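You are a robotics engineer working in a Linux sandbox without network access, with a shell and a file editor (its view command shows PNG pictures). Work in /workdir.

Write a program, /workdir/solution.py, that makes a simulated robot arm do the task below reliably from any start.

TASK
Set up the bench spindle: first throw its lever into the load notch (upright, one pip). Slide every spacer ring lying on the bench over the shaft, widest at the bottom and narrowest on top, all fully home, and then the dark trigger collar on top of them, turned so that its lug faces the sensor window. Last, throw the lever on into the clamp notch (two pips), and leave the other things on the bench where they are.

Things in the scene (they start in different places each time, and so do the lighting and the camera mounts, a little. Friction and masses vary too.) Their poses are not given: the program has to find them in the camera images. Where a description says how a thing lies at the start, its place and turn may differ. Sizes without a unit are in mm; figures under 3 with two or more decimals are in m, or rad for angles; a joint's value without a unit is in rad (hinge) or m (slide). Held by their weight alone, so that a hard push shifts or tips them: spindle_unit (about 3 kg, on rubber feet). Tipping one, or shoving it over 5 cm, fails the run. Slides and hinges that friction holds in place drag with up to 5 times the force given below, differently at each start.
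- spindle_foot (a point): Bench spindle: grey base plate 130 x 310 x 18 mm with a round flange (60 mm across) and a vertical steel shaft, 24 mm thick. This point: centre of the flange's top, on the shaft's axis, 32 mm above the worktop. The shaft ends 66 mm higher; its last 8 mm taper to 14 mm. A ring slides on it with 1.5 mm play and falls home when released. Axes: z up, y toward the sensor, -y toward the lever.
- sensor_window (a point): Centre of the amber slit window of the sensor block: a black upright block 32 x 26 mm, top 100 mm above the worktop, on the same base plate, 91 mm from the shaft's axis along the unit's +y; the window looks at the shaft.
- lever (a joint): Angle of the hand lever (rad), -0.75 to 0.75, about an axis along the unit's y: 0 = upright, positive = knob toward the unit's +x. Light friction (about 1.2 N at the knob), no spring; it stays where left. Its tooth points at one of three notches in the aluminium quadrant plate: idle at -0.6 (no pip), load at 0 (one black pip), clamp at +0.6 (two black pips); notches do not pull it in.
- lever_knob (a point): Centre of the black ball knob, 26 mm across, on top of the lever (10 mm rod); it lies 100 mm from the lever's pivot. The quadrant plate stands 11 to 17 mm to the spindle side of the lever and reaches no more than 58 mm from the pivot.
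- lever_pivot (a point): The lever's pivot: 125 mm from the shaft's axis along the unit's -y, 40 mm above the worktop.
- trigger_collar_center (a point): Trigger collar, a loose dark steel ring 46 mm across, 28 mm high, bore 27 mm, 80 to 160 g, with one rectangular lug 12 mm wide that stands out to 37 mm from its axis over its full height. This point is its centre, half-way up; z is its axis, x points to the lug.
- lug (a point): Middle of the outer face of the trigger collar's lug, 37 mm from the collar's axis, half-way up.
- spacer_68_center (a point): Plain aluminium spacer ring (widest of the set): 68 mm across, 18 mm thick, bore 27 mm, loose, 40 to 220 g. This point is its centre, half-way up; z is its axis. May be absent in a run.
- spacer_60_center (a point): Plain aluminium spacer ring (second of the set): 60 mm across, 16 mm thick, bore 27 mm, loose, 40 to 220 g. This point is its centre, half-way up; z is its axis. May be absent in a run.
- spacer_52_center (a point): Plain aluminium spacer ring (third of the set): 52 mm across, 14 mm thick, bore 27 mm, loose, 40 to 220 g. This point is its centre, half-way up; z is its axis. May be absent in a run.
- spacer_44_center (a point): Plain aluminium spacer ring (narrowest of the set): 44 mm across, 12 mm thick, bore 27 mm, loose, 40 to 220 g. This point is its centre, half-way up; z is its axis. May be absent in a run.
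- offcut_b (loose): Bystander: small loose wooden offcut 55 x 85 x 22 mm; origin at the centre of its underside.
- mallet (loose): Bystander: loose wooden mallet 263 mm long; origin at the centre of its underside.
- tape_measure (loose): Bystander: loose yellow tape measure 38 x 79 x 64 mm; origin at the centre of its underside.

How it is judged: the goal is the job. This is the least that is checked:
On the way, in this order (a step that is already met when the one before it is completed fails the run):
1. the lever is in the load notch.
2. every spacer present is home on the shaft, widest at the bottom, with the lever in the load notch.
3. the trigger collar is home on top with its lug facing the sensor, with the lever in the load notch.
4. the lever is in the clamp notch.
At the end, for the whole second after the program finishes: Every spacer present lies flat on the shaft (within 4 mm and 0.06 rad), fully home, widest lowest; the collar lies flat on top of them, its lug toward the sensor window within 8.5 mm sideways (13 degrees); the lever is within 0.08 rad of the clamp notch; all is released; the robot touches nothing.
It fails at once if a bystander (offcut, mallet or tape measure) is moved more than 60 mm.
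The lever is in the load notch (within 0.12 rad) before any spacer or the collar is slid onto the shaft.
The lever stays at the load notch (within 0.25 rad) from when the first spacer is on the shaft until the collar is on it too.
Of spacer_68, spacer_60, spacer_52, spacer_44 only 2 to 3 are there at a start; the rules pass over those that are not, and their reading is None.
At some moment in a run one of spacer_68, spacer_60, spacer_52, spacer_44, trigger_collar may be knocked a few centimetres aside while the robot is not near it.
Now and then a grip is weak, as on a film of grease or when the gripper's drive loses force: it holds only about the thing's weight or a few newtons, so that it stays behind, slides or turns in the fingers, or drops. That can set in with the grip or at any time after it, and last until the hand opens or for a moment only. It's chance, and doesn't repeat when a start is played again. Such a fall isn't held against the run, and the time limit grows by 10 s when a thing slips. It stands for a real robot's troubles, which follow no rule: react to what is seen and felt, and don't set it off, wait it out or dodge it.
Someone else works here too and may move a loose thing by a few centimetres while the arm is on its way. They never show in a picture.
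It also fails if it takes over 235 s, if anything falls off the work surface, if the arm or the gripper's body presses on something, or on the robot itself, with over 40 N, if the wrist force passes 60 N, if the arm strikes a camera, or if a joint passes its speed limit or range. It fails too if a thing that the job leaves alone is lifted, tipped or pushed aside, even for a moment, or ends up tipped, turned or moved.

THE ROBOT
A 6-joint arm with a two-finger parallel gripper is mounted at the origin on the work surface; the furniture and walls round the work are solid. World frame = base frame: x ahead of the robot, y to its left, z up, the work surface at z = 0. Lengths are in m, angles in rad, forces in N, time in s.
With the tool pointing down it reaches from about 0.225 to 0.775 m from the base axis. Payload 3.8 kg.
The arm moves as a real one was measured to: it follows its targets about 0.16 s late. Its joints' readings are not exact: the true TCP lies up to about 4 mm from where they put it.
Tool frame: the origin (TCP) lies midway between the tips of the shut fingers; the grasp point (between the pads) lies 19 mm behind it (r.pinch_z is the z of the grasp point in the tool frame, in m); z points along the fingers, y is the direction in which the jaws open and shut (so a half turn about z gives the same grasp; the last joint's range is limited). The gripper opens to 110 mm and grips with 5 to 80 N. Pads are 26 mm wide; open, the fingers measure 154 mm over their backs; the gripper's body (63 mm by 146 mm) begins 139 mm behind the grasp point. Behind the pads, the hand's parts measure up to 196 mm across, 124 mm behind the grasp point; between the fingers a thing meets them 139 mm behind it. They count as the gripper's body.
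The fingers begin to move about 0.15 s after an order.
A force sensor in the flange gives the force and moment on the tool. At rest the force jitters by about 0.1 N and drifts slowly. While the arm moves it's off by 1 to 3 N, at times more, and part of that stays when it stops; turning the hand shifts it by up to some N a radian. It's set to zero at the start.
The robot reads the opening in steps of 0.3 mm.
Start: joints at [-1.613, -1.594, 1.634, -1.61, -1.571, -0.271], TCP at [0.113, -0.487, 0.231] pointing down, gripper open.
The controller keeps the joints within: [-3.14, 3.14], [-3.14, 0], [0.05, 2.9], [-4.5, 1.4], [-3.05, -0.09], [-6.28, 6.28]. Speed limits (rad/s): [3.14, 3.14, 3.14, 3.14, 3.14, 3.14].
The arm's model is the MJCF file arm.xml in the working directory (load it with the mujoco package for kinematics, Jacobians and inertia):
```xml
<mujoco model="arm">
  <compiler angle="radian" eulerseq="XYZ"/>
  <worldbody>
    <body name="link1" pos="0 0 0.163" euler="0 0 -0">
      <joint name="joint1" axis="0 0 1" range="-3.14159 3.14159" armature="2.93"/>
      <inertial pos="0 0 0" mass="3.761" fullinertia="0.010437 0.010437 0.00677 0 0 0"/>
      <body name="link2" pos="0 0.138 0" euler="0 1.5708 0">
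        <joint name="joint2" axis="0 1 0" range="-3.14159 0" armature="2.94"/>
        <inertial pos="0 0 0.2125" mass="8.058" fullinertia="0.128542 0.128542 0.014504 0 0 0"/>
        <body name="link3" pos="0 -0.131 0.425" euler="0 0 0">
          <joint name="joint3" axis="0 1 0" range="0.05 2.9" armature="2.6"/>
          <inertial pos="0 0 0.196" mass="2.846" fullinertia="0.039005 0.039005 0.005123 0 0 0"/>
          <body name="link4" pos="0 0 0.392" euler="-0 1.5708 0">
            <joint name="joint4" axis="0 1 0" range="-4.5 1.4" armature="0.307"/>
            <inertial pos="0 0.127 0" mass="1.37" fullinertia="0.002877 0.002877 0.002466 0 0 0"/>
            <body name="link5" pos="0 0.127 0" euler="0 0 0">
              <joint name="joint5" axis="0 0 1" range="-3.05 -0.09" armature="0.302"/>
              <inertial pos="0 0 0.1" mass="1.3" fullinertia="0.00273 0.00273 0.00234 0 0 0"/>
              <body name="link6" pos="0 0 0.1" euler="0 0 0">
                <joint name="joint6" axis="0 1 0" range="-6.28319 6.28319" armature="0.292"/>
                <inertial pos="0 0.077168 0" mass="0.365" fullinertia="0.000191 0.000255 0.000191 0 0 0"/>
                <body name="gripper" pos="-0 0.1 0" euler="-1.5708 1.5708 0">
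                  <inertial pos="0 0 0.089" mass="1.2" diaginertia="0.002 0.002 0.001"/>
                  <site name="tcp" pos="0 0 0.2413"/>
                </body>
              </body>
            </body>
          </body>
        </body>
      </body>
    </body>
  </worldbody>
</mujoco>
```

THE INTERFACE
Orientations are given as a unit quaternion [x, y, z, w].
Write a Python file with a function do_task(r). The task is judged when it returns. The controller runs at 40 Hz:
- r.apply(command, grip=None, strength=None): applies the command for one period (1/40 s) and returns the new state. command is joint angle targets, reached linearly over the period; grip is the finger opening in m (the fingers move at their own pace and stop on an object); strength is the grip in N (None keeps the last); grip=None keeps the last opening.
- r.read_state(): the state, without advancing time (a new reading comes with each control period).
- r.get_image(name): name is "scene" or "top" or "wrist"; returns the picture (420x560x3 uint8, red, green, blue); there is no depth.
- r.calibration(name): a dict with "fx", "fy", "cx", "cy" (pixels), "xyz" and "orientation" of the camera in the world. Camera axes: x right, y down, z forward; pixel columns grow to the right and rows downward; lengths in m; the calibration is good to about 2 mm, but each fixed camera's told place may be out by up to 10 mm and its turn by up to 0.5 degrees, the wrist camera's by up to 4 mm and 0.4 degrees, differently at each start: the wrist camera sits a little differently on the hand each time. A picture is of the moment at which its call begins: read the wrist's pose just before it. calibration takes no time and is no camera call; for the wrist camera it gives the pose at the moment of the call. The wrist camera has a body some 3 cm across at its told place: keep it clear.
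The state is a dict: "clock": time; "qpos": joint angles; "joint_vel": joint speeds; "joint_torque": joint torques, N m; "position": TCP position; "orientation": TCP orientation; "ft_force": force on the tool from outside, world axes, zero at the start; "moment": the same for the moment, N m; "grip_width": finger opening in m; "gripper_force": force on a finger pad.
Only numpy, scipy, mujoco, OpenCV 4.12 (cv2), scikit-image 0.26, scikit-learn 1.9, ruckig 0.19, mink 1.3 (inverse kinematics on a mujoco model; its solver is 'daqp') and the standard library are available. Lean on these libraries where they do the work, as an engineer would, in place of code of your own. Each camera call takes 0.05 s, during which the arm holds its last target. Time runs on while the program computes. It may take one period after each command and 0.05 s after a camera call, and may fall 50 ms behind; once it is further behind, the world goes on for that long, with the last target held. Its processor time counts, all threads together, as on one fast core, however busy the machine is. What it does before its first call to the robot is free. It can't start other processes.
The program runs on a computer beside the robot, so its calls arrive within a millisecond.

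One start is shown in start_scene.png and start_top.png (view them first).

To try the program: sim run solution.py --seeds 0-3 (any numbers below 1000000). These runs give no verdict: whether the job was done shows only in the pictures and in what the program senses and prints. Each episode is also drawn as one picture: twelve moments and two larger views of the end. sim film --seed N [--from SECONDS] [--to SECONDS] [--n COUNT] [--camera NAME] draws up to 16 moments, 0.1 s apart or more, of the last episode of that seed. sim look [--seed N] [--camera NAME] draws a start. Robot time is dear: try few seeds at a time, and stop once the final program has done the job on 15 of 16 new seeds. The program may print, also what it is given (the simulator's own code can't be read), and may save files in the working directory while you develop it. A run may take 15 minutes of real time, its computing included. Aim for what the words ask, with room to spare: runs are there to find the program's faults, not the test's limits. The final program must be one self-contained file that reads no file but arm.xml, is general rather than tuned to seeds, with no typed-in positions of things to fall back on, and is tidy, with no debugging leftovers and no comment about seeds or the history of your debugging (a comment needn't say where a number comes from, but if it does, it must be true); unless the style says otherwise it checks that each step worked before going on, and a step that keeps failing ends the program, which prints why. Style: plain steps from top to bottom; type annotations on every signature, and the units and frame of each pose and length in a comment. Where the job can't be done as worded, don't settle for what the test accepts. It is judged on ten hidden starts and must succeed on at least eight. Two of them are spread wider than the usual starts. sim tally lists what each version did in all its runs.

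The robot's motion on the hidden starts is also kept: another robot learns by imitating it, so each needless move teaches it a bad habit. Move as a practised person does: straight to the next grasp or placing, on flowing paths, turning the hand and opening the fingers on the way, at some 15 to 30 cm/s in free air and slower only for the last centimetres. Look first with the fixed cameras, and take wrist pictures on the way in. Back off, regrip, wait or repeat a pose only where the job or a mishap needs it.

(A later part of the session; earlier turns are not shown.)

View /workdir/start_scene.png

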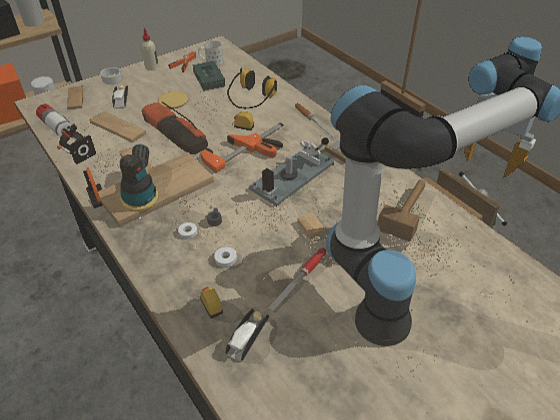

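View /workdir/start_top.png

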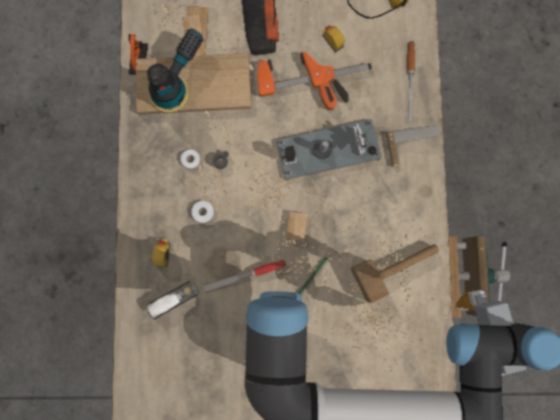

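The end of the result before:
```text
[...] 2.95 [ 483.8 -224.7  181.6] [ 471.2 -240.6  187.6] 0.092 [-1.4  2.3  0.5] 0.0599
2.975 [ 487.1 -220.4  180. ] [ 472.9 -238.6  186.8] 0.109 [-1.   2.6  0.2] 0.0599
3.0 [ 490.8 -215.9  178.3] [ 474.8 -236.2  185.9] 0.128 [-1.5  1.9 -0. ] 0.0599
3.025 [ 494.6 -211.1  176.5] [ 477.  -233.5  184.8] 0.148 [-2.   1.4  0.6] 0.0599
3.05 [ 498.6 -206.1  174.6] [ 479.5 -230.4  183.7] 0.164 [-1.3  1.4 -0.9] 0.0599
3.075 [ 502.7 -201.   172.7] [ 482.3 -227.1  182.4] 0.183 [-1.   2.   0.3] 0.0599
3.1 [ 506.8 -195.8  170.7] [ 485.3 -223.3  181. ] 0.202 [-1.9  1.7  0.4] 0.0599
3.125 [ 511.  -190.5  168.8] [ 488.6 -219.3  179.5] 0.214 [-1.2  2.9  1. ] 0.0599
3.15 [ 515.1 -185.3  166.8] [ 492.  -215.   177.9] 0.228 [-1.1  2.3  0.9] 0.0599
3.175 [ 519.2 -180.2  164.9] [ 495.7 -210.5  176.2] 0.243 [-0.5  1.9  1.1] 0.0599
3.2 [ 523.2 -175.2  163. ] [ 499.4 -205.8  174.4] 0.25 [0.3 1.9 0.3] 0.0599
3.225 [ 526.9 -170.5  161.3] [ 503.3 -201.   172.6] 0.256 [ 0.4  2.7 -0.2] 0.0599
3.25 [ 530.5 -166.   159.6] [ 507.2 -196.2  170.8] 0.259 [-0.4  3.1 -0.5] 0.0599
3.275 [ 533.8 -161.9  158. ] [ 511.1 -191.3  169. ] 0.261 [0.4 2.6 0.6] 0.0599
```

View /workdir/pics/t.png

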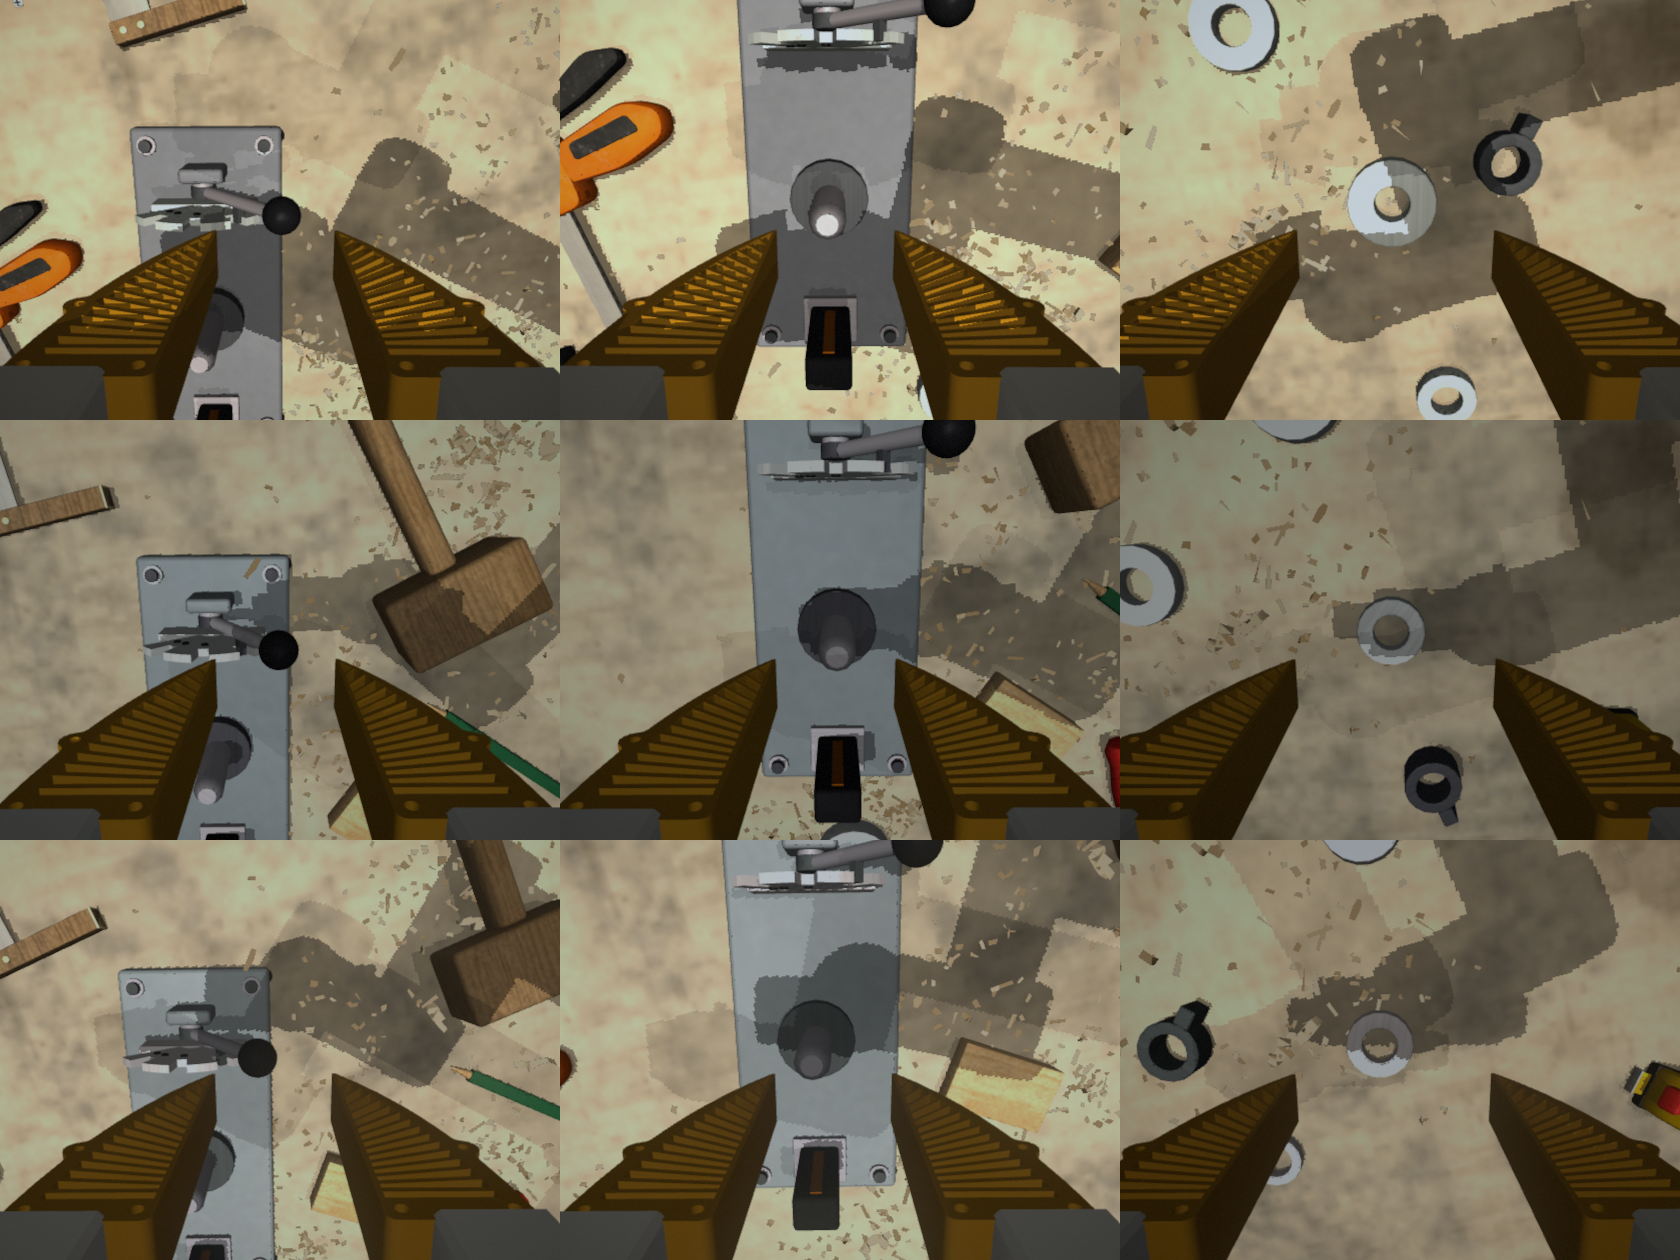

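```bash
cd /workdir; cat > dev/p1.py <<'E'
"""Set up the bench spindle: lever to load, spacers and collar onto the shaft, lever to clamp.

Units: m, rad, N and s; pixel measures are marked px. Frames:
  world  the robot's base: z up, the worktop at z = 0
  tool   origin at the TCP, z along the fingers, y along the jaws; the camera is on the -x side
  unit   origin on the worktop under the shaft, z up, y toward the sensor
  ring   origin at the centre of its top face, z up its axis, x toward the collar's lug
A pose is [x, y, z, yaw, tilt about x, tilt about y] of a thing's frame in the world.
A hand pose is [x, y, z, yaw] in the world: the TCP, pointing down, with tool x at that yaw.
"""
from dataclasses import dataclass
from typing import Any, Callable, NamedTuple

import cv2
import mink
import mujoco
import numpy as np
import ruckig
from scipy.optimize import linear_sum_assignment
from scipy.spatial.transform import Rotation

Array = np.ndarray

# The spindle unit (m, unit frame; lever angles in rad).
PLATE_SIZE = np.array([0.130, 0.310])
PLATE_CENTRE_Y = -0.020
PLATE_TOP = 0.018
FLANGE_RADIUS = 0.030
FLANGE_TOP = 0.032
SHAFT_TOP = 0.098
TIP_RADIUS = 0.007
SENSOR_CENTRE = np.array([0.0, 0.091, 0.080])
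LEVER_PIVOT = np.array([0.0, -0.125, 0.040])
LEVER_LENGTH = 0.100
KNOB_RADIUS = 0.013
LOAD_NOTCH, CLAMP_NOTCH = 0.0, 0.6

# The rings (m, ring frame); sizes are (diameter, thickness).
SPACER_SIZES = [(0.068, 0.018), (0.060, 0.016), (0.052, 0.014), (0.044, 0.012)]
COLLAR_SIZE = (0.046, 0.028)
BORE_RADIUS = 0.0135
LUG_REACH, LUG_HALF_WIDTH = 0.037, 0.006

# The hand (m, tool frame).
PAD_HALF_WIDTH = 0.013
FINGER_THICKNESS = 0.022
JAW_GAP = 0.008  # between each open jaw and the thing it is about to grip
FINGER_PROFILE = [(0.0, 0.0), (0.004, 0.0), (0.022, -0.045), (0.044, -0.100),
                  (0.044, -0.160), (0.0, -0.160)]  # (y outward from the pad, z)

# The worktop within reach, as a grid (m, world).
MAP_CORNER = np.array([0.10, -0.56])
MAP_SIZE = np.array([0.74, 1.12])
MAP_CELL = 0.002
REACH = (0.225, 0.80)  # from the base axis

BLUE_GAIN = 4.0  # weighs a step in log blueness against one in log brightness
METAL_BLUE = 0.4  # metal is at least this much bluer than the wooden worktop


class StepFailed(Exception):
    """A step of the job could not be done."""


# ---------------------------------------------------------------- geometry

def flat_pose(x: float, y: float, z: float, yaw: float = 0.0) -> Array:
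    """Pose of a level thing (m and rad, world)."""
    return np.array([x, y, z, yaw, 0.0, 0.0])


def rotation(pose: Array) -> Array:
    """Rotation matrix from a thing's frame to the world."""
    tilt = cv2.Rodrigues(np.array([pose[4], pose[5], 0.0]))[0]
    return tilt @ cv2.Rodrigues(np.array([0.0, 0.0, pose[3]]))[0]


def to_world(pose: Array, points: Array) -> Array:
    """Points (m) from the frame at `pose` to the world."""
    return points @ rotation(pose).T + pose[:3]


def to_local(pose: Array, points: Array) -> Array:
    """Points (m) from the world to the frame at `pose`."""
    return (points - pose[:3]) @ rotation(pose)


def wrap(angle: float, period: float = 2 * np.pi) -> float:
    """The angle (rad) brought to within half a period of zero."""
    return (angle + period / 2) % period - period / 2


def spokes(count: int) -> Array:
    """Level unit vectors spread evenly round z."""
    angles = np.linspace(0, 2 * np.pi, count, endpoint=False)
    return np.column_stack([np.cos(angles), np.sin(angles), np.zeros(count)])


def knob_centre(unit: Array, angle: float | Array) -> Array:
    """Centre of the lever's knob (m, world) at the lever angle or angles (rad)."""
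    rod = np.stack([np.sin(angle), np.zeros_like(angle), np.cos(angle)], axis=-1)
    return to_world(unit, LEVER_PIVOT + LEVER_LENGTH * rod)


# An edge list has a row [point (m), outward normal] per sample, in the frame of its thing.

def circle_edges(radius: float, z: float, count: int) -> Array:
    """Edge list of a level circle about the z axis (m)."""
    return np.hstack([radius * spokes(count) + [0, 0, z], spokes(count)])


def line_edges(corners: list[tuple[float, float]], z: float, step: float) -> Array:
    """Edge list of a level, anticlockwise chain of (x, y) corners, a sample per `step` (m)."""
    rows = []
    for start, end in zip(np.array(corners[:-1]), np.array(corners[1:])):
        length = np.linalg.norm(end - start)
        along = (end - start) / length
        rows += [[*(start + s * along), z, along[1], -along[0], 0.0]
                 for s in np.arange(step, length - step / 2, step)]
    return np.array(rows)


def facing(edges: Array, eye: Array) -> Array:
    """Which edges have their upright wall turned to the eye (m, same frame)."""
    return np.sum(edges[:, 3:] * (eye - edges[:, :3]), axis=1) > 0


def silhouette(edges: Array, height: float, eye: Array) -> Array:
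    """Outline of an upright prism with these top edges and this height, from the eye (m)."""
    outline = edges.copy()
    outline[facing(edges, eye), 2] -= height
    return outline


PLATE_EDGES = line_edges([tuple(PLATE_SIZE / 2 * side + [0, PLATE_CENTRE_Y])
                          for side in [(1, -1), (1, 1), (-1, 1), (-1, -1), (1, -1)]],
                         PLATE_TOP, 0.005)
LUG_EDGES = line_edges([(COLLAR_SIZE[0] / 2, -LUG_HALF_WIDTH), (LUG_REACH, -LUG_HALF_WIDTH),
                        (LUG_REACH, LUG_HALF_WIDTH), (COLLAR_SIZE[0] / 2, LUG_HALF_WIDTH)],
                       0.0, 0.002)


@dataclass
class Ring:
    """A spacer or the collar."""
    diameter: float  # m
    thickness: float  # m
    pose: Array  # world, as last seen
    is_collar: bool = False

    def __str__(self) -> str:
        return "the collar" if self.is_collar else f"the {self.diameter * 1000:.0f} mm spacer"

    def visible_edges(self, eye: Array) -> Array:
        """Edge list of the rims that show from the eye (m, ring frame)."""
        outer = circle_edges(self.diameter / 2, 0.0, 64)
        if self.is_collar:
            under_lug = (outer[:, 0] > 0) & (np.abs(outer[:, 1]) < LUG_HALF_WIDTH)
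            outer = np.vstack([outer[~under_lug], LUG_EDGES])
        bore = circle_edges(BORE_RADIUS, 0.0, 40)
        down = np.array([0, 0, -self.thickness, 0, 0, 0])
        sight = bore[:, :2] + (eye[:2] - bore[:, :2]) * self.thickness / (eye[2] + self.thickness)
        through_bore = np.linalg.norm(sight, axis=1) < BORE_RADIUS
        return np.vstack([outer, bore, outer[facing(outer, eye)] + down, bore[through_bore] + down])


# ---------------------------------------------------------------- pictures

class View:
    """A picture and its camera.

    Its two layers are log brightness and log blueness, NaN where something is known to be in
    the way. Shadows hardly change the blueness, and it tells grey metal from wood.
    """

    def __init__(self, calibration: dict[str, Any], image: Array) -> None:
        self.eye = np.array(calibration["xyz"], float)  # m, world
        self.axes = Rotation.from_quat(calibration["orientation"]).as_matrix()  # camera to world
        lens = np.array([[calibration["fx"], 0, calibration["cx"]],
                         [0, calibration["fy"], calibration["cy"]], [0, 0, 1]])  # px
        self.projection = lens @ self.axes.T
        red, green, blue = cv2.split(image.astype(np.float32) + 4)
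        self.layers = cv2.merge([np.log(red + green + blue),
                                 BLUE_GAIN * np.log(2 * blue / (red + green))])

    def project(self, points: Array) -> Array:
        """Pixels [column, row] of points (m, world)."""
        rays = (points - self.eye) @ self.projection.T
        return rays[..., :2] / rays[..., 2:]

    def sample(self, pixels: Array) -> Array:
        """Both layers at a two-dimensional array of pixels."""
        return cv2.remap(self.layers, pixels.astype(np.float32), None, cv2.INTER_LINEAR,
                         borderValue=(np.nan, np.nan))

    def plan(self, corner: Array, size: Array, cell: float, z: float) -> Array:
        """Both layers on a level grid at height z (m, world); columns along x, rows along y."""
        grid = np.column_stack([[cell, 0, 0], [0, cell, 0], [*corner, z] - self.eye])
        return cv2.warpPerspective(self.layers, self.projection @ grid,
                                   np.rint(size / cell).astype(int), borderValue=(np.nan, np.nan),
                                   flags=cv2.INTER_LINEAR | cv2.WARP_INVERSE_MAP)

    def hide(self, points: Array) -> None:
        """Blank out the convex body with these corners (m, world)."""
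        hull = cv2.convexHull(np.rint(self.project(points)).astype(np.int32))
        cv2.fillConvexPoly(self.layers, hull, (np.nan, np.nan))
        cv2.polylines(self.layers, [hull], True, (np.nan, np.nan), 5)


class Fit(NamedTuple):
    """A model laid onto a picture."""
    pose: Array  # world
    support: float  # share of its edges in view that lie on an edge of the picture


def fit_edges(view: View, edges_from: Callable[[Array], Array], guess: Array, spread: Array,
              reaches: tuple[int, ...], metal_on_wood: bool = False) -> Fit:
    """Pull a model's edges onto the picture's, by reweighted least squares.

    `guess` is the expected pose and `spread` its uncertainty (m and rad, world). Each of the
    `reaches` is a round that looks so many px to either side of the model's edges.
    """
    pose, support = guess.copy(), 0.0
    for reach in reaches:
        edges = edges_from(to_local(pose, view.eye))
        points, tangents = edges[:, :3], np.cross([0, 0, 1], edges[:, 3:])
        pixels = view.project(to_world(pose, points))
        along = view.project(to_world(pose, points + 1e-4 * tangents)) - pixels
        normals = along[:, ::-1] * [-1, 1] / np.linalg.norm(along, axis=1, keepdims=True)

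        offsets = np.arange(-reach - 1, reach + 1.1, 0.25)  # px, outward
        profile = view.sample(pixels[:, None] + offsets[:, None] * normals[:, None])
        steps, offsets = profile[:, :-8] - profile[:, 8:], offsets[4:-4]
        strength = steps[..., 1] if metal_on_wood else np.linalg.norm(steps, axis=2)
        in_view = np.isfinite(strength).all(axis=1)
        strength = np.nan_to_num(strength) * (1 - 0.3 * (offsets / reach) ** 2)
        found = in_view & (strength.max(axis=1) > (0.3 if metal_on_wood else 0.12))
        misses = offsets[strength.argmax(axis=1)]

        slopes = np.column_stack([
            np.sum((view.project(to_world(pose + nudge, points)) - pixels) * normals, axis=1)
            for nudge in np.diag(spread * 1e-3)]) / 1e-3  # px per spread
        change = np.zeros(6)
        for scale in np.geomspace(reach, 0.7, 5):
            weighted = slopes.T * found / (1 + ((misses - slopes @ change) / scale) ** 2) ** 2
            change = np.linalg.solve(weighted @ slopes + np.eye(6),
                                     weighted @ misses - (pose - guess) / spread)
        pose = pose + change * spread
        on_edge = found & (np.abs(misses - slopes @ change) < 1.0)
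        support = on_edge.sum() / max(in_view.sum(), 0.4 * len(edges))
    return Fit(pose, support)


def fit_unit(view: View, guess: Array) -> Fit:
    """The unit's pose (world) from the outline of its base plate, near the guess."""
    spread = np.array([0.02, 0.02, 0.001, 0.1, 1e-5, 1e-5])
    return fit_edges(view, lambda eye: silhouette(PLATE_EDGES, PLATE_TOP, eye), guess, spread,
                     (20, 6, 3), metal_on_wood=True)


def fit_ring(view: View, ring: Ring, guess: Array, tilt: float = 1e-4, rise: float = 0.001) -> Fit:
    """A ring's pose (world) near the guess, whose tilt (rad) and height (m) are this unsure."""
    spread = np.array([0.005, 0.005, rise, 0.1 if ring.is_collar else 1e-4, tilt, tilt])
    return fit_edges(view, ring.visible_edges, guess, spread, (4, 3, 2))


def find_lever(view: View, unit: Array) -> float:
    """The lever's angle (rad): where on its arc the knob stands out most as a dark disc."""
    angles = np.arange(-0.78, 0.78, 0.005)
    centres = knob_centre(unit, angles)[:, None]
    rim = spokes(32) @ view.axes.T
    margin = 0.001 + 0.003 * np.linalg.norm(view.eye - unit[:3])  # m, grows with the pixels
    inside, outside = (view.sample(view.project(centres + radius * rim))[..., 0]
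                       for radius in (KNOB_RADIUS - margin, KNOB_RADIUS + margin))
    contrast = np.nan_to_num(np.clip(outside - inside, -0.6, 0.6)).mean(axis=1)
    if contrast.max() < 0.12:
        raise StepFailed("the lever's knob is not to be seen")
    crest = (contrast > 0.9 * contrast.max()) & (np.abs(angles - angles[contrast.argmax()]) < 0.1)
    return float(angles[crest].mean())


def find_lug(view: View, pose: Array) -> float:
    """The yaw (rad, world) at which a dark, bluish lug juts out of the collar at this pose."""
    out = spokes(120)[:, None]
    side = np.cross([0, 0, 1], out)
    unturned = pose * [1, 1, 1, 0, 1, 1]

    def steeliness(lateral: float) -> Array:
        """Mean over a strip this far (m) beside the lug's midline, for each yaw."""
        points = out * np.linspace(0.030, 0.035, 4)[:, None] + side * lateral - [0, 0, 0.005]
        return (view.sample(view.project(to_world(unturned, points))) @ [-1, 1]).mean(axis=1)

    lug = np.min([steeliness(lateral) for lateral in (-0.004, 0.0, 0.004)], axis=0)
    flanks = [np.nan_to_num(lug - steeliness(lateral)) for lateral in (-0.012, 0.012)]
    return 2 * np.pi * np.argmax(np.sum(flanks, axis=0)) / len(out)


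def find_rims(view: View, ring: Ring, near: Array, radius: float) -> Array:
    """Level pose (world) where a ring's two top rims show best, within `radius` of `near` (m)."""
    cell = 0.001 if radius < 0.1 else 0.002  # m
    half = radius + ring.diameter / 2
    plan = view.plan(near[:2] - half, np.full(2, 2 * half), cell, near[2])
    gx, gy = (np.nan_to_num(cv2.Sobel(plan, -1, *order, scale=0.25)) for order in ((1, 0), (0, 1)))
    energy = (gx * gx + gy * gy).sum(axis=2) + 0.2 ** 2
    span = int(ring.diameter / 2 / cell) + 3
    y, x = np.mgrid[-span:span + 1, -span:span + 1] * cell
    rims = sum(np.exp(-((np.hypot(x, y) - r) / cell) ** 2) / np.sqrt(r)
               for r in (ring.diameter / 2, BORE_RADIUS))
    doubled = 2 * np.arctan2(y, x)  # doubled angles match an edge whichever side is brighter
    score = (cv2.filter2D((gx * gx - gy * gy).sum(axis=2) / energy, -1, rims * np.cos(doubled))
             + cv2.filter2D((2 * gx * gy).sum(axis=2) / energy, -1, rims * np.sin(doubled)))
    return flat_pose(*(near[:2] - half + cell * np.array(cv2.minMaxLoc(score)[3])), near[2])


def brightness(view: View, pose: Array, diameter: float) -> float:
    """Log brightness of the top face of a ring (pose in the world, m) over what surrounds it."""
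    radii = np.array([(BORE_RADIUS + diameter / 2) / 2, diameter / 2 + 0.010])
    face, around = view.sample(view.project(to_world(pose, radii[:, None, None] * spokes(32))))
    contrast = (face - around)[:, 0]
    return float(np.nanmedian(contrast)) if np.isfinite(contrast).any() else 0.0


def blueness_map(view: View) -> Array:
    """Blueness over the worktop's own on the map grid, NaN where the view does not reach."""
    blue = view.plan(MAP_CORNER, MAP_SIZE, MAP_CELL, 0.010)[..., 1]
    counts, levels = np.histogram(blue[::3, ::3], bins=80, range=(-3, 1))
    return blue - levels[counts.argmax():][:2].mean()


def survey_unit(top: View) -> Array:
    """The unit's pose (world) from the top camera."""
    metal = (blueness_map(top) > METAL_BLUE).astype(np.uint8)
    disc = cv2.getStructuringElement(cv2.MORPH_ELLIPSE, (21, 21))
    metal = cv2.morphologyEx(cv2.medianBlur(metal, 5), cv2.MORPH_OPEN, disc)
    guesses = []
    for contour in cv2.findContours(metal, cv2.RETR_LIST, cv2.CHAIN_APPROX_SIMPLE)[0]:
        centre, sides, degrees = cv2.minAreaRect(contour)
        if np.abs(np.sort(sides) * MAP_CELL - PLATE_SIZE).max() < 0.03:
            yaw = np.radians(degrees - 90 * (sides[0] > sides[1]))
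            for turn in (yaw, yaw + np.pi):
                plate = flat_pose(*(MAP_CORNER + MAP_CELL * np.array(centre)), 0.0, wrap(turn))
                origin = to_world(plate, np.array([0, -PLATE_CENTRE_Y, 0]))
                guesses.append(flat_pose(*origin, plate[3]))
    poses = [fit.pose for fit in (fit_unit(top, guess) for guess in guesses) if fit.support > 0.6]
    if not poses:
        raise StepFailed("the spindle unit is not to be seen")
    dark_parts = np.array([0.75 * FLANGE_RADIUS * spokes(16) + [0, 0, FLANGE_TOP],
                           0.007 * spokes(16) + SENSOR_CENTRE])  # m, unit frame
    return min(poses, key=lambda p: top.sample(top.project(to_world(p, dark_parts)))[..., 0].mean())


def survey_rings(top: View) -> list[Ring]:
    """The rings on the worktop, from the top camera, in the order they go onto the shaft."""
    metal = np.clip(np.nan_to_num(blueness_map(top)), 0, 2 * METAL_BLUE).astype(np.float32)
    span = 21  # cells
    radius = np.hypot(*np.mgrid[-span:span + 1, -span:span + 1]) * MAP_CELL
    scores = np.array([cv2.matchTemplate(metal, cv2.GaussianBlur(
        ((radius > BORE_RADIUS - 0.001) & (radius < diameter / 2 + 0.001)).astype(np.float32),
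        (0, 0), 1.3), cv2.TM_CCOEFF_NORMED) for diameter, _ in SPACER_SIZES])
    best = scores.max(axis=0)
    peaks = []  # (place on the worktop, likeness to each spacer size, brightness)
    for row, column in np.argwhere((best == cv2.dilate(best, np.ones((21, 21)))) & (best > 0.55)):
        place = MAP_CORNER + MAP_CELL * (np.array([column, row]) + span)
        if REACH[0] < np.linalg.norm(place) < REACH[1]:
            likeness = scores[:, row, column]
            light = brightness(top, flat_pose(*place, 0.010), SPACER_SIZES[likeness.argmax()][0])
            peaks.append((place, likeness, light))
    return peaks


def wrist_mount_error(view: View, state: dict[str, Any]) -> Array:
    """How far the wrist camera sits from its told place (m, tool frame), from the fingertips."""
    tool = Rotation.from_quat(state["orientation"]).as_matrix()
    offsets = np.arange(-24, 24, 0.25)  # px
    window = np.stack(np.meshgrid(offsets, offsets), axis=-1)
    across_rays, tips = [], []
    for side in (-1, 1):
        tip = state["position"] + tool @ [-PAD_HALF_WIDTH, side * state["grip_width"] / 2, 0]
        pixels = view.project(tip) + window
        finger = pixels[view.sample(pixels)[..., 1] < -3.2]  # yellower than any wood
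        if len(finger) == 0:
            raise StepFailed("the wrist camera does not show the fingertips")
        corner = finger[np.argmax(finger @ [side, -1])]
        ray = np.linalg.solve(view.projection, [*corner, 1])
        across_rays.append(np.eye(3) - np.outer(ray, ray) / (ray @ ray))
        tips.append(across_rays[-1] @ tip)
    eye = np.linalg.solve(sum(across_rays), sum(tips))  # where the two sight lines meet
    return tool.T @ (eye - view.eye)


def wrist_view(state, cal, image, err):
    view = View(cal, image)
    tool = Rotation.from_quat(state["orientation"]).as_matrix()
    view.eye += tool @ err
    for side in (-1, 1):
        finger = [[x, side * (state["grip_width"] / 2 + y), z] for y, z in FINGER_PROFILE for x in (-PAD_HALF_WIDTH, PAD_HALF_WIDTH)]
        view.hide(state["position"] + np.array(finger) @ tool.T)
    return view
E
cat > dev/t1.py <<'E'
import pickle,glob,time
from p1 import *
np.set_printoptions(precision=3,suppress=True,linewidth=170)
for f in sorted(glob.glob('data/probe_*')):
    d=pickle.load(open(f,'rb'));t=time.process_time();v=View(*d['top'])
    u=survey_unit(v);a=find_lever(v,u);p=survey_rings(v)
    print(u[:4],round(fit_unit(v,u).support,2),round(a,2),wrist_mount_error(View(*d['wrist']),d['state'])*1e3,round(time.process_time()-t,3))
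    for k in p: print('     ',k[0],k[1],round(k[2],2))
E
python3 dev/t1.py
```

```text
[ 0.628 -0.12  -0.001 -0.296] 1.0 -0.46 [-1.824  0.346  3.479] 0.148
      [ 0.684 -0.4  ] [0.341 0.447 0.521 0.554] 0.02
      [ 0.48 -0.06] [0.527 0.551 0.479 0.364] 0.01
      [0.336 0.076] [0.5   0.581 0.618 0.597] -0.07
      [0.648 0.084] [0.99  0.899 0.738 0.566] 0.29
      [0.398 0.166] [0.552 0.734 0.897 0.978] 0.28
      [0.5   0.182] [0.532 0.675 0.814 0.908] -0.59
      [0.146 0.226] [0.545 0.552 0.516 0.446] -0.07
      [0.21  0.276] [0.492 0.551 0.529 0.415] -0.06
      [0.454 0.314] [0.916 0.982 0.887 0.711] 0.39
      [0.162 0.37 ] [0.47  0.575 0.596 0.544] 0.31
[ 0.58  -0.123 -0.001  0.267] 0.94 -0.64 [-1.363 -3.105  3.086] 0.08
      [ 0.672 -0.382] [0.321 0.43  0.51  0.551] -0.01
      [ 0.392 -0.314] [0.292 0.416 0.503 0.561] -0.08
      [0.33 0.09] [0.421 0.522 0.581 0.592] -0.08
      [0.432 0.094] [0.451 0.52  0.564 0.571] -0.04
      [0.592 0.126] [0.88  0.992 0.931 0.752] 0.09
      [0.452 0.186] [0.558 0.707 0.839 0.904] -0.61
      [0.582 0.208] [0.504 0.683 0.863 0.99 ] 0.04
      [0.148 0.382] [0.426 0.542 0.585 0.555] 0.24
[ 0.594 -0.022 -0.    -0.247] 1.0 -0.67 [-2.622  0.447  1.515] 0.073
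      [ 0.452 -0.444] [0.337 0.417 0.495 0.561] -0.05
      [ 0.69  -0.396] [0.337 0.448 0.528 0.566] 0.02
      [ 0.348 -0.18 ] [0.353 0.459 0.533 0.569] -0.09
      [ 0.78  -0.012] [0.312 0.436 0.522 0.555] -0.05
      [0.344 0.08 ] [0.445 0.536 0.586 0.597] -0.07
      [0.47  0.092] [0.707 0.885 0.957 0.875] 0.2
      [0.146 0.228] [0.566 0.547 0.475 0.383] -0.09
      [0.634 0.276] [0.543 0.706 0.84  0.89 ] -0.57
      [0.508 0.34 ] [0.974 0.865 0.709 0.55 ] 0.34
      [0.164 0.372] [0.491 0.595 0.612 0.56 ] 0.31
      [0.412 0.43 ] [0.93  0.969 0.855 0.682] 0.41
[ 0.559 -0.128 -0.     0.05 ] 0.99 -0.57 [ 0.615 -0.572  4.699] 0.072
      [ 0.446 -0.456] [0.399 0.519 0.598 0.628] -0.05
      [ 0.682 -0.408] [0.338 0.445 0.522 0.561] 0.05
      [ 0.338 -0.192] [0.359 0.477 0.571 0.63 ] -0.07
      [0.424 0.05 ] [0.331 0.427 0.502 0.561] -0.06
      [0.336 0.064] [0.44  0.546 0.603 0.61 ] -0.08
      [0.51 0.16] [0.533 0.657 0.78  0.865] -0.68
      [0.432 0.24 ] [0.545 0.576 0.565 0.516] -0.11
      [0.608 0.246] [0.712 0.903 0.987 0.906] 0.28
      [0.204 0.264] [0.488 0.558 0.55  0.448] 0.02
      [0.538 0.304] [0.897 0.985 0.907 0.733] 0.32
      [0.154 0.358] [0.449 0.562 0.595 0.557] 0.28
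[ 0.552 -0.141 -0.001 -0.26 ] 0.96 -0.62 [1.521 0.28  2.863] 0.063
      [ 0.226 -0.492] [0. 0. 0. 1.] 0.02
      [ 0.228 -0.492] [0. 0. 0. 1.] 0.02
      [ 0.242 -0.41 ] [1.    0.    0.    0.038] 0.01
      [ 0.246 -0.408] [ 1.     0.     0.    -0.958] 0.0
      [ 0.322 -0.406] [0.457 0.594 0.673 0.684] 0.03
      [ 0.452 -0.368] [0.428 0.539 0.584 0.546] 0.04
      [ 0.194 -0.318] [0.401 0.503 0.551 0.543] 0.04
      [ 0.182 -0.138] [0.156 0.329 0.474 0.589] 0.05
      [ 0.244 -0.01 ] [ 0.     0.    -0.251  1.   ] 0.01
      [0.258 0.006] [ 0.    -0.637  0.     1.   ] -0.03
      [0.482 0.104] [0.875 0.984 0.914 0.734] 0.12
      [0.664 0.222] [0.495 0.628 0.767 0.873] -0.72
      [0.514 0.262] [0.691 0.887 0.985 0.911] 0.14
      [0.622 0.332] [0.514 0.701 0.878 0.981] 0.13
      [0.15 0.37] [0.444 0.556 0.592 0.556] 0.16
      [0.234 0.4  ] [0.299 0.399 0.5   0.562] -0.03
      [0.332 0.404] [0.3   0.422 0.515 0.561] -0.03
[ 0.652 -0.103 -0.001 -0.136] 0.8 -0.7 [3.308 0.582 1.046] 0.055
      [ 0.306 -0.43 ] [0.556 0.575 0.51  0.414] 0.02
      [ 0.462 -0.374] [0.469 0.57  0.602 0.557] 0.04
      [ 0.34 -0.31] [0.606 0.684 0.664 0.573] 0.07
      [ 0.482 -0.214] [0.51  0.559 0.549 0.498] 0.03
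      [ 0.446 -0.058] [0.59  0.561 0.519 0.469] 0.02
      [0.568 0.094] [0.907 0.981 0.877 0.699] 0.11
      [0.39  0.214] [0.539 0.68  0.813 0.896] -0.66
      [0.478 0.234] [0.98  0.858 0.695 0.543] 0.19
      [0.158 0.368] [0.451 0.563 0.595 0.553] 0.15
      [0.456 0.412] [0.713 0.909 0.982 0.876] 0.18
[ 0.518 -0.15  -0.    -0.07 ] 0.99 -0.59 [0.057 0.548 5.372] 0.062
      [ 0.33  -0.422] [0.418 0.52  0.599 0.659] 0.03
      [ 0.684 -0.402] [0.317 0.427 0.508 0.552] 0.03
      [ 0.214 -0.328] [0.456 0.533 0.569 0.557] 0.04
      [ 0.338 -0.188] [0.251 0.405 0.506 0.552] -0.07
      [ 0.704 -0.066] [0.454 0.547 0.59  0.578] 0.03
      [0.52  0.074] [0.989 0.916 0.754 0.566] 0.1
      [0.65  0.198] [0.879 0.984 0.922 0.744] 0.07
      [0.466 0.246] [0.705 0.895 0.986 0.916] 0.12
      [0.156 0.36 ] [0.477 0.572 0.588 0.543] 0.21
      [0.444 0.376] [0.564 0.708 0.837 0.906] -0.56
[ 0.577 -0.108 -0.001 -0.161] 0.98 -0.52 [ 0.095 -1.323  4.309] 0.045
      [ 0.688 -0.396] [0.322 0.431 0.513 0.557] 0.02
      [ 0.374 -0.244] [0.402 0.525 0.598 0.609] -0.04
      [0.428 0.06 ] [0.395 0.49  0.552 0.581] -0.07
      [0.334 0.076] [0.474 0.556 0.588 0.578] -0.06
      [0.526 0.106] [0.523 0.659 0.791 0.883] -0.63
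      [0.452 0.156] [0.892 0.994 0.917 0.733] 0.2
      [0.654 0.156] [0.991 0.903 0.738 0.564] 0.16
      [0.472 0.254] [0.549 0.727 0.891 0.977] 0.15
      [0.16  0.364] [0.462 0.56  0.583 0.547] 0.24
      [0.34  0.402] [0.464 0.566 0.586 0.537] -0.0
[ 0.518 -0.17  -0.001  0.169] 0.99 -0.56 [-0.756 -1.606  2.93 ] 0.045
      [ 0.68  -0.404] [0.32  0.434 0.52  0.571] 0.03
      [ 0.434 -0.38 ] [0.564 0.581 0.565 0.504] 0.03
      [ 0.186 -0.15 ] [0.29  0.431 0.534 0.597] 0.04
      [0.458 0.152] [0.97  0.823 0.666 0.525] 0.17
      [0.54  0.226] [0.575 0.703 0.817 0.873] -0.71
      [0.644 0.246] [0.516 0.708 0.882 0.956] 0.1
      [0.422 0.284] [0.926 0.96  0.828 0.66 ] 0.22
      [0.156 0.366] [0.445 0.558 0.596 0.556] 0.15
[ 0.644 -0.113 -0.001  0.162] 1.0 -0.38 [ 4.691 -0.986 26.198] 0.08
      [ 0.456 -0.438] [0.245 0.36  0.459 0.563] -0.05
      [ 0.69  -0.394] [0.319 0.429 0.517 0.57 ] 0.03
      [0.494 0.016] [0.502 0.678 0.859 0.99 ] 0.12
      [0.34 0.08] [0.5   0.606 0.653 0.633] -0.06
      [0.46  0.134] [0.707 0.9   0.986 0.904] 0.17
      [0.15 0.23] [0.581 0.565 0.519 0.458] -0.09
      [0.466 0.264] [0.981 0.881 0.72  0.563] 0.23
      [0.562 0.3  ] [0.294 0.419 0.506 0.551] -0.04
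      [0.17  0.372] [0.463 0.565 0.587 0.545] 0.31
      [0.352 0.406] [0.506 0.596 0.602 0.535] -0.02
      [0.54 0.43] [0.569 0.724 0.853 0.91 ] -0.74
[ 0.513 -0.054 -0.001 -0.213] 0.95 -0.45 [-1.86  -3.107  0.217] 0.072
      [ 0.44  -0.442] [0.396 0.496 0.564 0.583] -0.04
      [ 0.678 -0.39 ] [0.313 0.421 0.505 0.554] 0.04
      [ 0.338 -0.176] [0.315 0.431 0.52  0.561] -0.09
      [0.334 0.08 ] [0.432 0.521 0.567 0.575] -0.08
      [0.142 0.23 ] [0.569 0.575 0.532 0.438] -0.07
      [0.432 0.254] [0.544 0.56  0.541 0.504] -0.1
      [0.396 0.334] [0.549 0.69  0.817 0.878] -0.45
      [0.608 0.366] [0.914 0.981 0.894 0.718] 0.34
      [0.158 0.372] [0.467 0.559 0.578 0.542] 0.31
      [0.458 0.418] [0.984 0.88  0.717 0.543] 0.35
[ 0.646 -0.095 -0.001 -0.28 ] 0.95 -0.39 [-2.707  1.266  1.263] 0.062
      [ 0.432 -0.448] [0.253 0.384 0.499 0.587] -0.04
      [ 0.668 -0.398] [0.339 0.449 0.525 0.559] 0.03
      [0.324 0.074] [0.401 0.52  0.586 0.602] -0.08
      [0.456 0.146] [0.99  0.916 0.758 0.583] 0.19
      [0.592 0.16 ] [0.885 0.987 0.918 0.745] 0.12
      [0.518 0.228] [0.497 0.675 0.854 0.981] 0.11
      [0.61  0.298] [0.557 0.703 0.822 0.878] -0.67
      [0.142 0.366] [0.482 0.591 0.616 0.567] 0.35
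      [0.502 0.396] [0.558 0.511 0.424 0.322] -0.02
[ 0.561 -0.013 -0.001 -0.2  ] 0.99 -0.62 [ 1.415 -1.129  4.753] 0.072
      [ 0.68 -0.39] [0.321 0.426 0.506 0.55 ] 0.03
      [ 0.34  -0.172] [0.341 0.446 0.52  0.559] -0.09
      [0.42  0.066] [0.406 0.506 0.569 0.59 ] -0.06
      [0.332 0.084] [0.492 0.575 0.607 0.593] -0.07
      [0.566 0.196] [0.525 0.661 0.8   0.895] -0.61
      [0.142 0.234] [0.584 0.601 0.561 0.486] -0.07
      [0.434 0.258] [0.514 0.553 0.545 0.498] -0.1
      [0.644 0.28 ] [0.907 0.985 0.9   0.722] 0.29
      [0.42  0.342] [0.526 0.708 0.882 0.977] 0.19
      [0.16  0.376] [0.438 0.547 0.58  0.547] 0.23
      [0.444 0.448] [0.719 0.909 0.986 0.902] 0.27
[ 0.568 -0.122 -0.001  0.223] 0.99 -0.7 [ 0.866  3.024 14.196] 0.075
      [ 0.446 -0.436] [0.319 0.44  0.527 0.567] -0.05
      [ 0.4   -0.322] [0.218 0.352 0.467 0.568] -0.08
      [ 0.34  -0.174] [0.362 0.47  0.544 0.579] -0.09
      [0.416 0.068] [0.408 0.498 0.553 0.57 ] -0.07
      [0.332 0.084] [0.46  0.561 0.615 0.622] -0.4
      [0.516 0.106] [0.991 0.909 0.742 0.565] 0.18
      [0.672 0.21 ] [0.713 0.905 0.994 0.917] 0.09
      [0.522 0.31 ] [0.55  0.681 0.801 0.876] -0.7
      [0.154 0.374] [0.49  0.575 0.583 0.537] 0.39
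      [0.512 0.408] [0.553 0.499 0.415 0.319] -0.03
[ 0.54  -0.084 -0.    -0.146] 1.0 -0.45 [1.328 2.522 7.644] 0.074
      [ 0.692 -0.394] [0.336 0.444 0.52  0.554] 0.04
      [ 0.282 -0.37 ] [0.    0.955 0.    0.   ] -0.12
      [ 0.256 -0.366] [ 1.     0.    -0.821  0.   ] 0.06
      [ 0.258 -0.362] [0. 0. 0. 1.] 0.07
      [ 0.26  -0.362] [0. 0. 0. 1.] 0.08
      [ 0.256 -0.358] [0.214 0.    0.    1.   ] 0.09
      [ 0.256 -0.344] [1. 0. 0. 0.] 0.02
      [ 0.256 -0.326] [0. 0. 0. 1.] -0.01
      [ 0.256 -0.318] [0. 0. 0. 1.] 0.0
      [ 0.348 -0.178] [0.351 0.46  0.532 0.572] -0.09
      [0.428 0.064] [0.378 0.471 0.527 0.551] -0.06
      [0.346 0.082] [0.414 0.523 0.59  0.616] -0.07
      [0.688 0.214] [0.53  0.714 0.89  0.987] 0.19
      [0.15 0.23] [0.597 0.59  0.546 0.47 ] -0.09
      [0.438 0.246] [0.921 0.984 0.89  0.717] 0.45
      [0.514 0.28 ] [0.557 0.711 0.838 0.895] -0.45
      [0.166 0.374] [0.438 0.544 0.574 0.541] 0.3
[ 0.569 -0.033 -0.001 -0.272] 0.97 -0.4 [ 2.381 -4.305 14.605] 0.066
      [ 0.236 -0.42 ] [0.536 0.63  0.655 0.603] 0.06
      [ 0.326 -0.408] [0.434 0.536 0.611 0.663] 0.03
      [ 0.68 -0.39] [0.295 0.404 0.493 0.554] 0.02
      [ 0.464 -0.368] [0.422 0.534 0.576 0.529] 0.04
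      [ 0.218 -0.314] [0.492 0.589 0.629 0.603] 0.03
      [ 0.516 -0.274] [0.316 0.446 0.523 0.567] 0.02
      [ 0.702 -0.058] [0.386 0.475 0.532 0.55 ] 0.02
      [0.424 0.144] [0.688 0.882 0.987 0.925] 0.09
      [0.504 0.2  ] [0.296 0.434 0.565 0.661] 0.03
      [0.424 0.234] [0.991 0.92  0.76  0.578] 0.14
      [0.204 0.278] [0.431 0.551 0.603 0.555] 0.08
      [0.154 0.372] [0.447 0.55  0.578 0.545] 0.14
      [0.596 0.384] [0.564 0.708 0.842 0.909] -0.54
```

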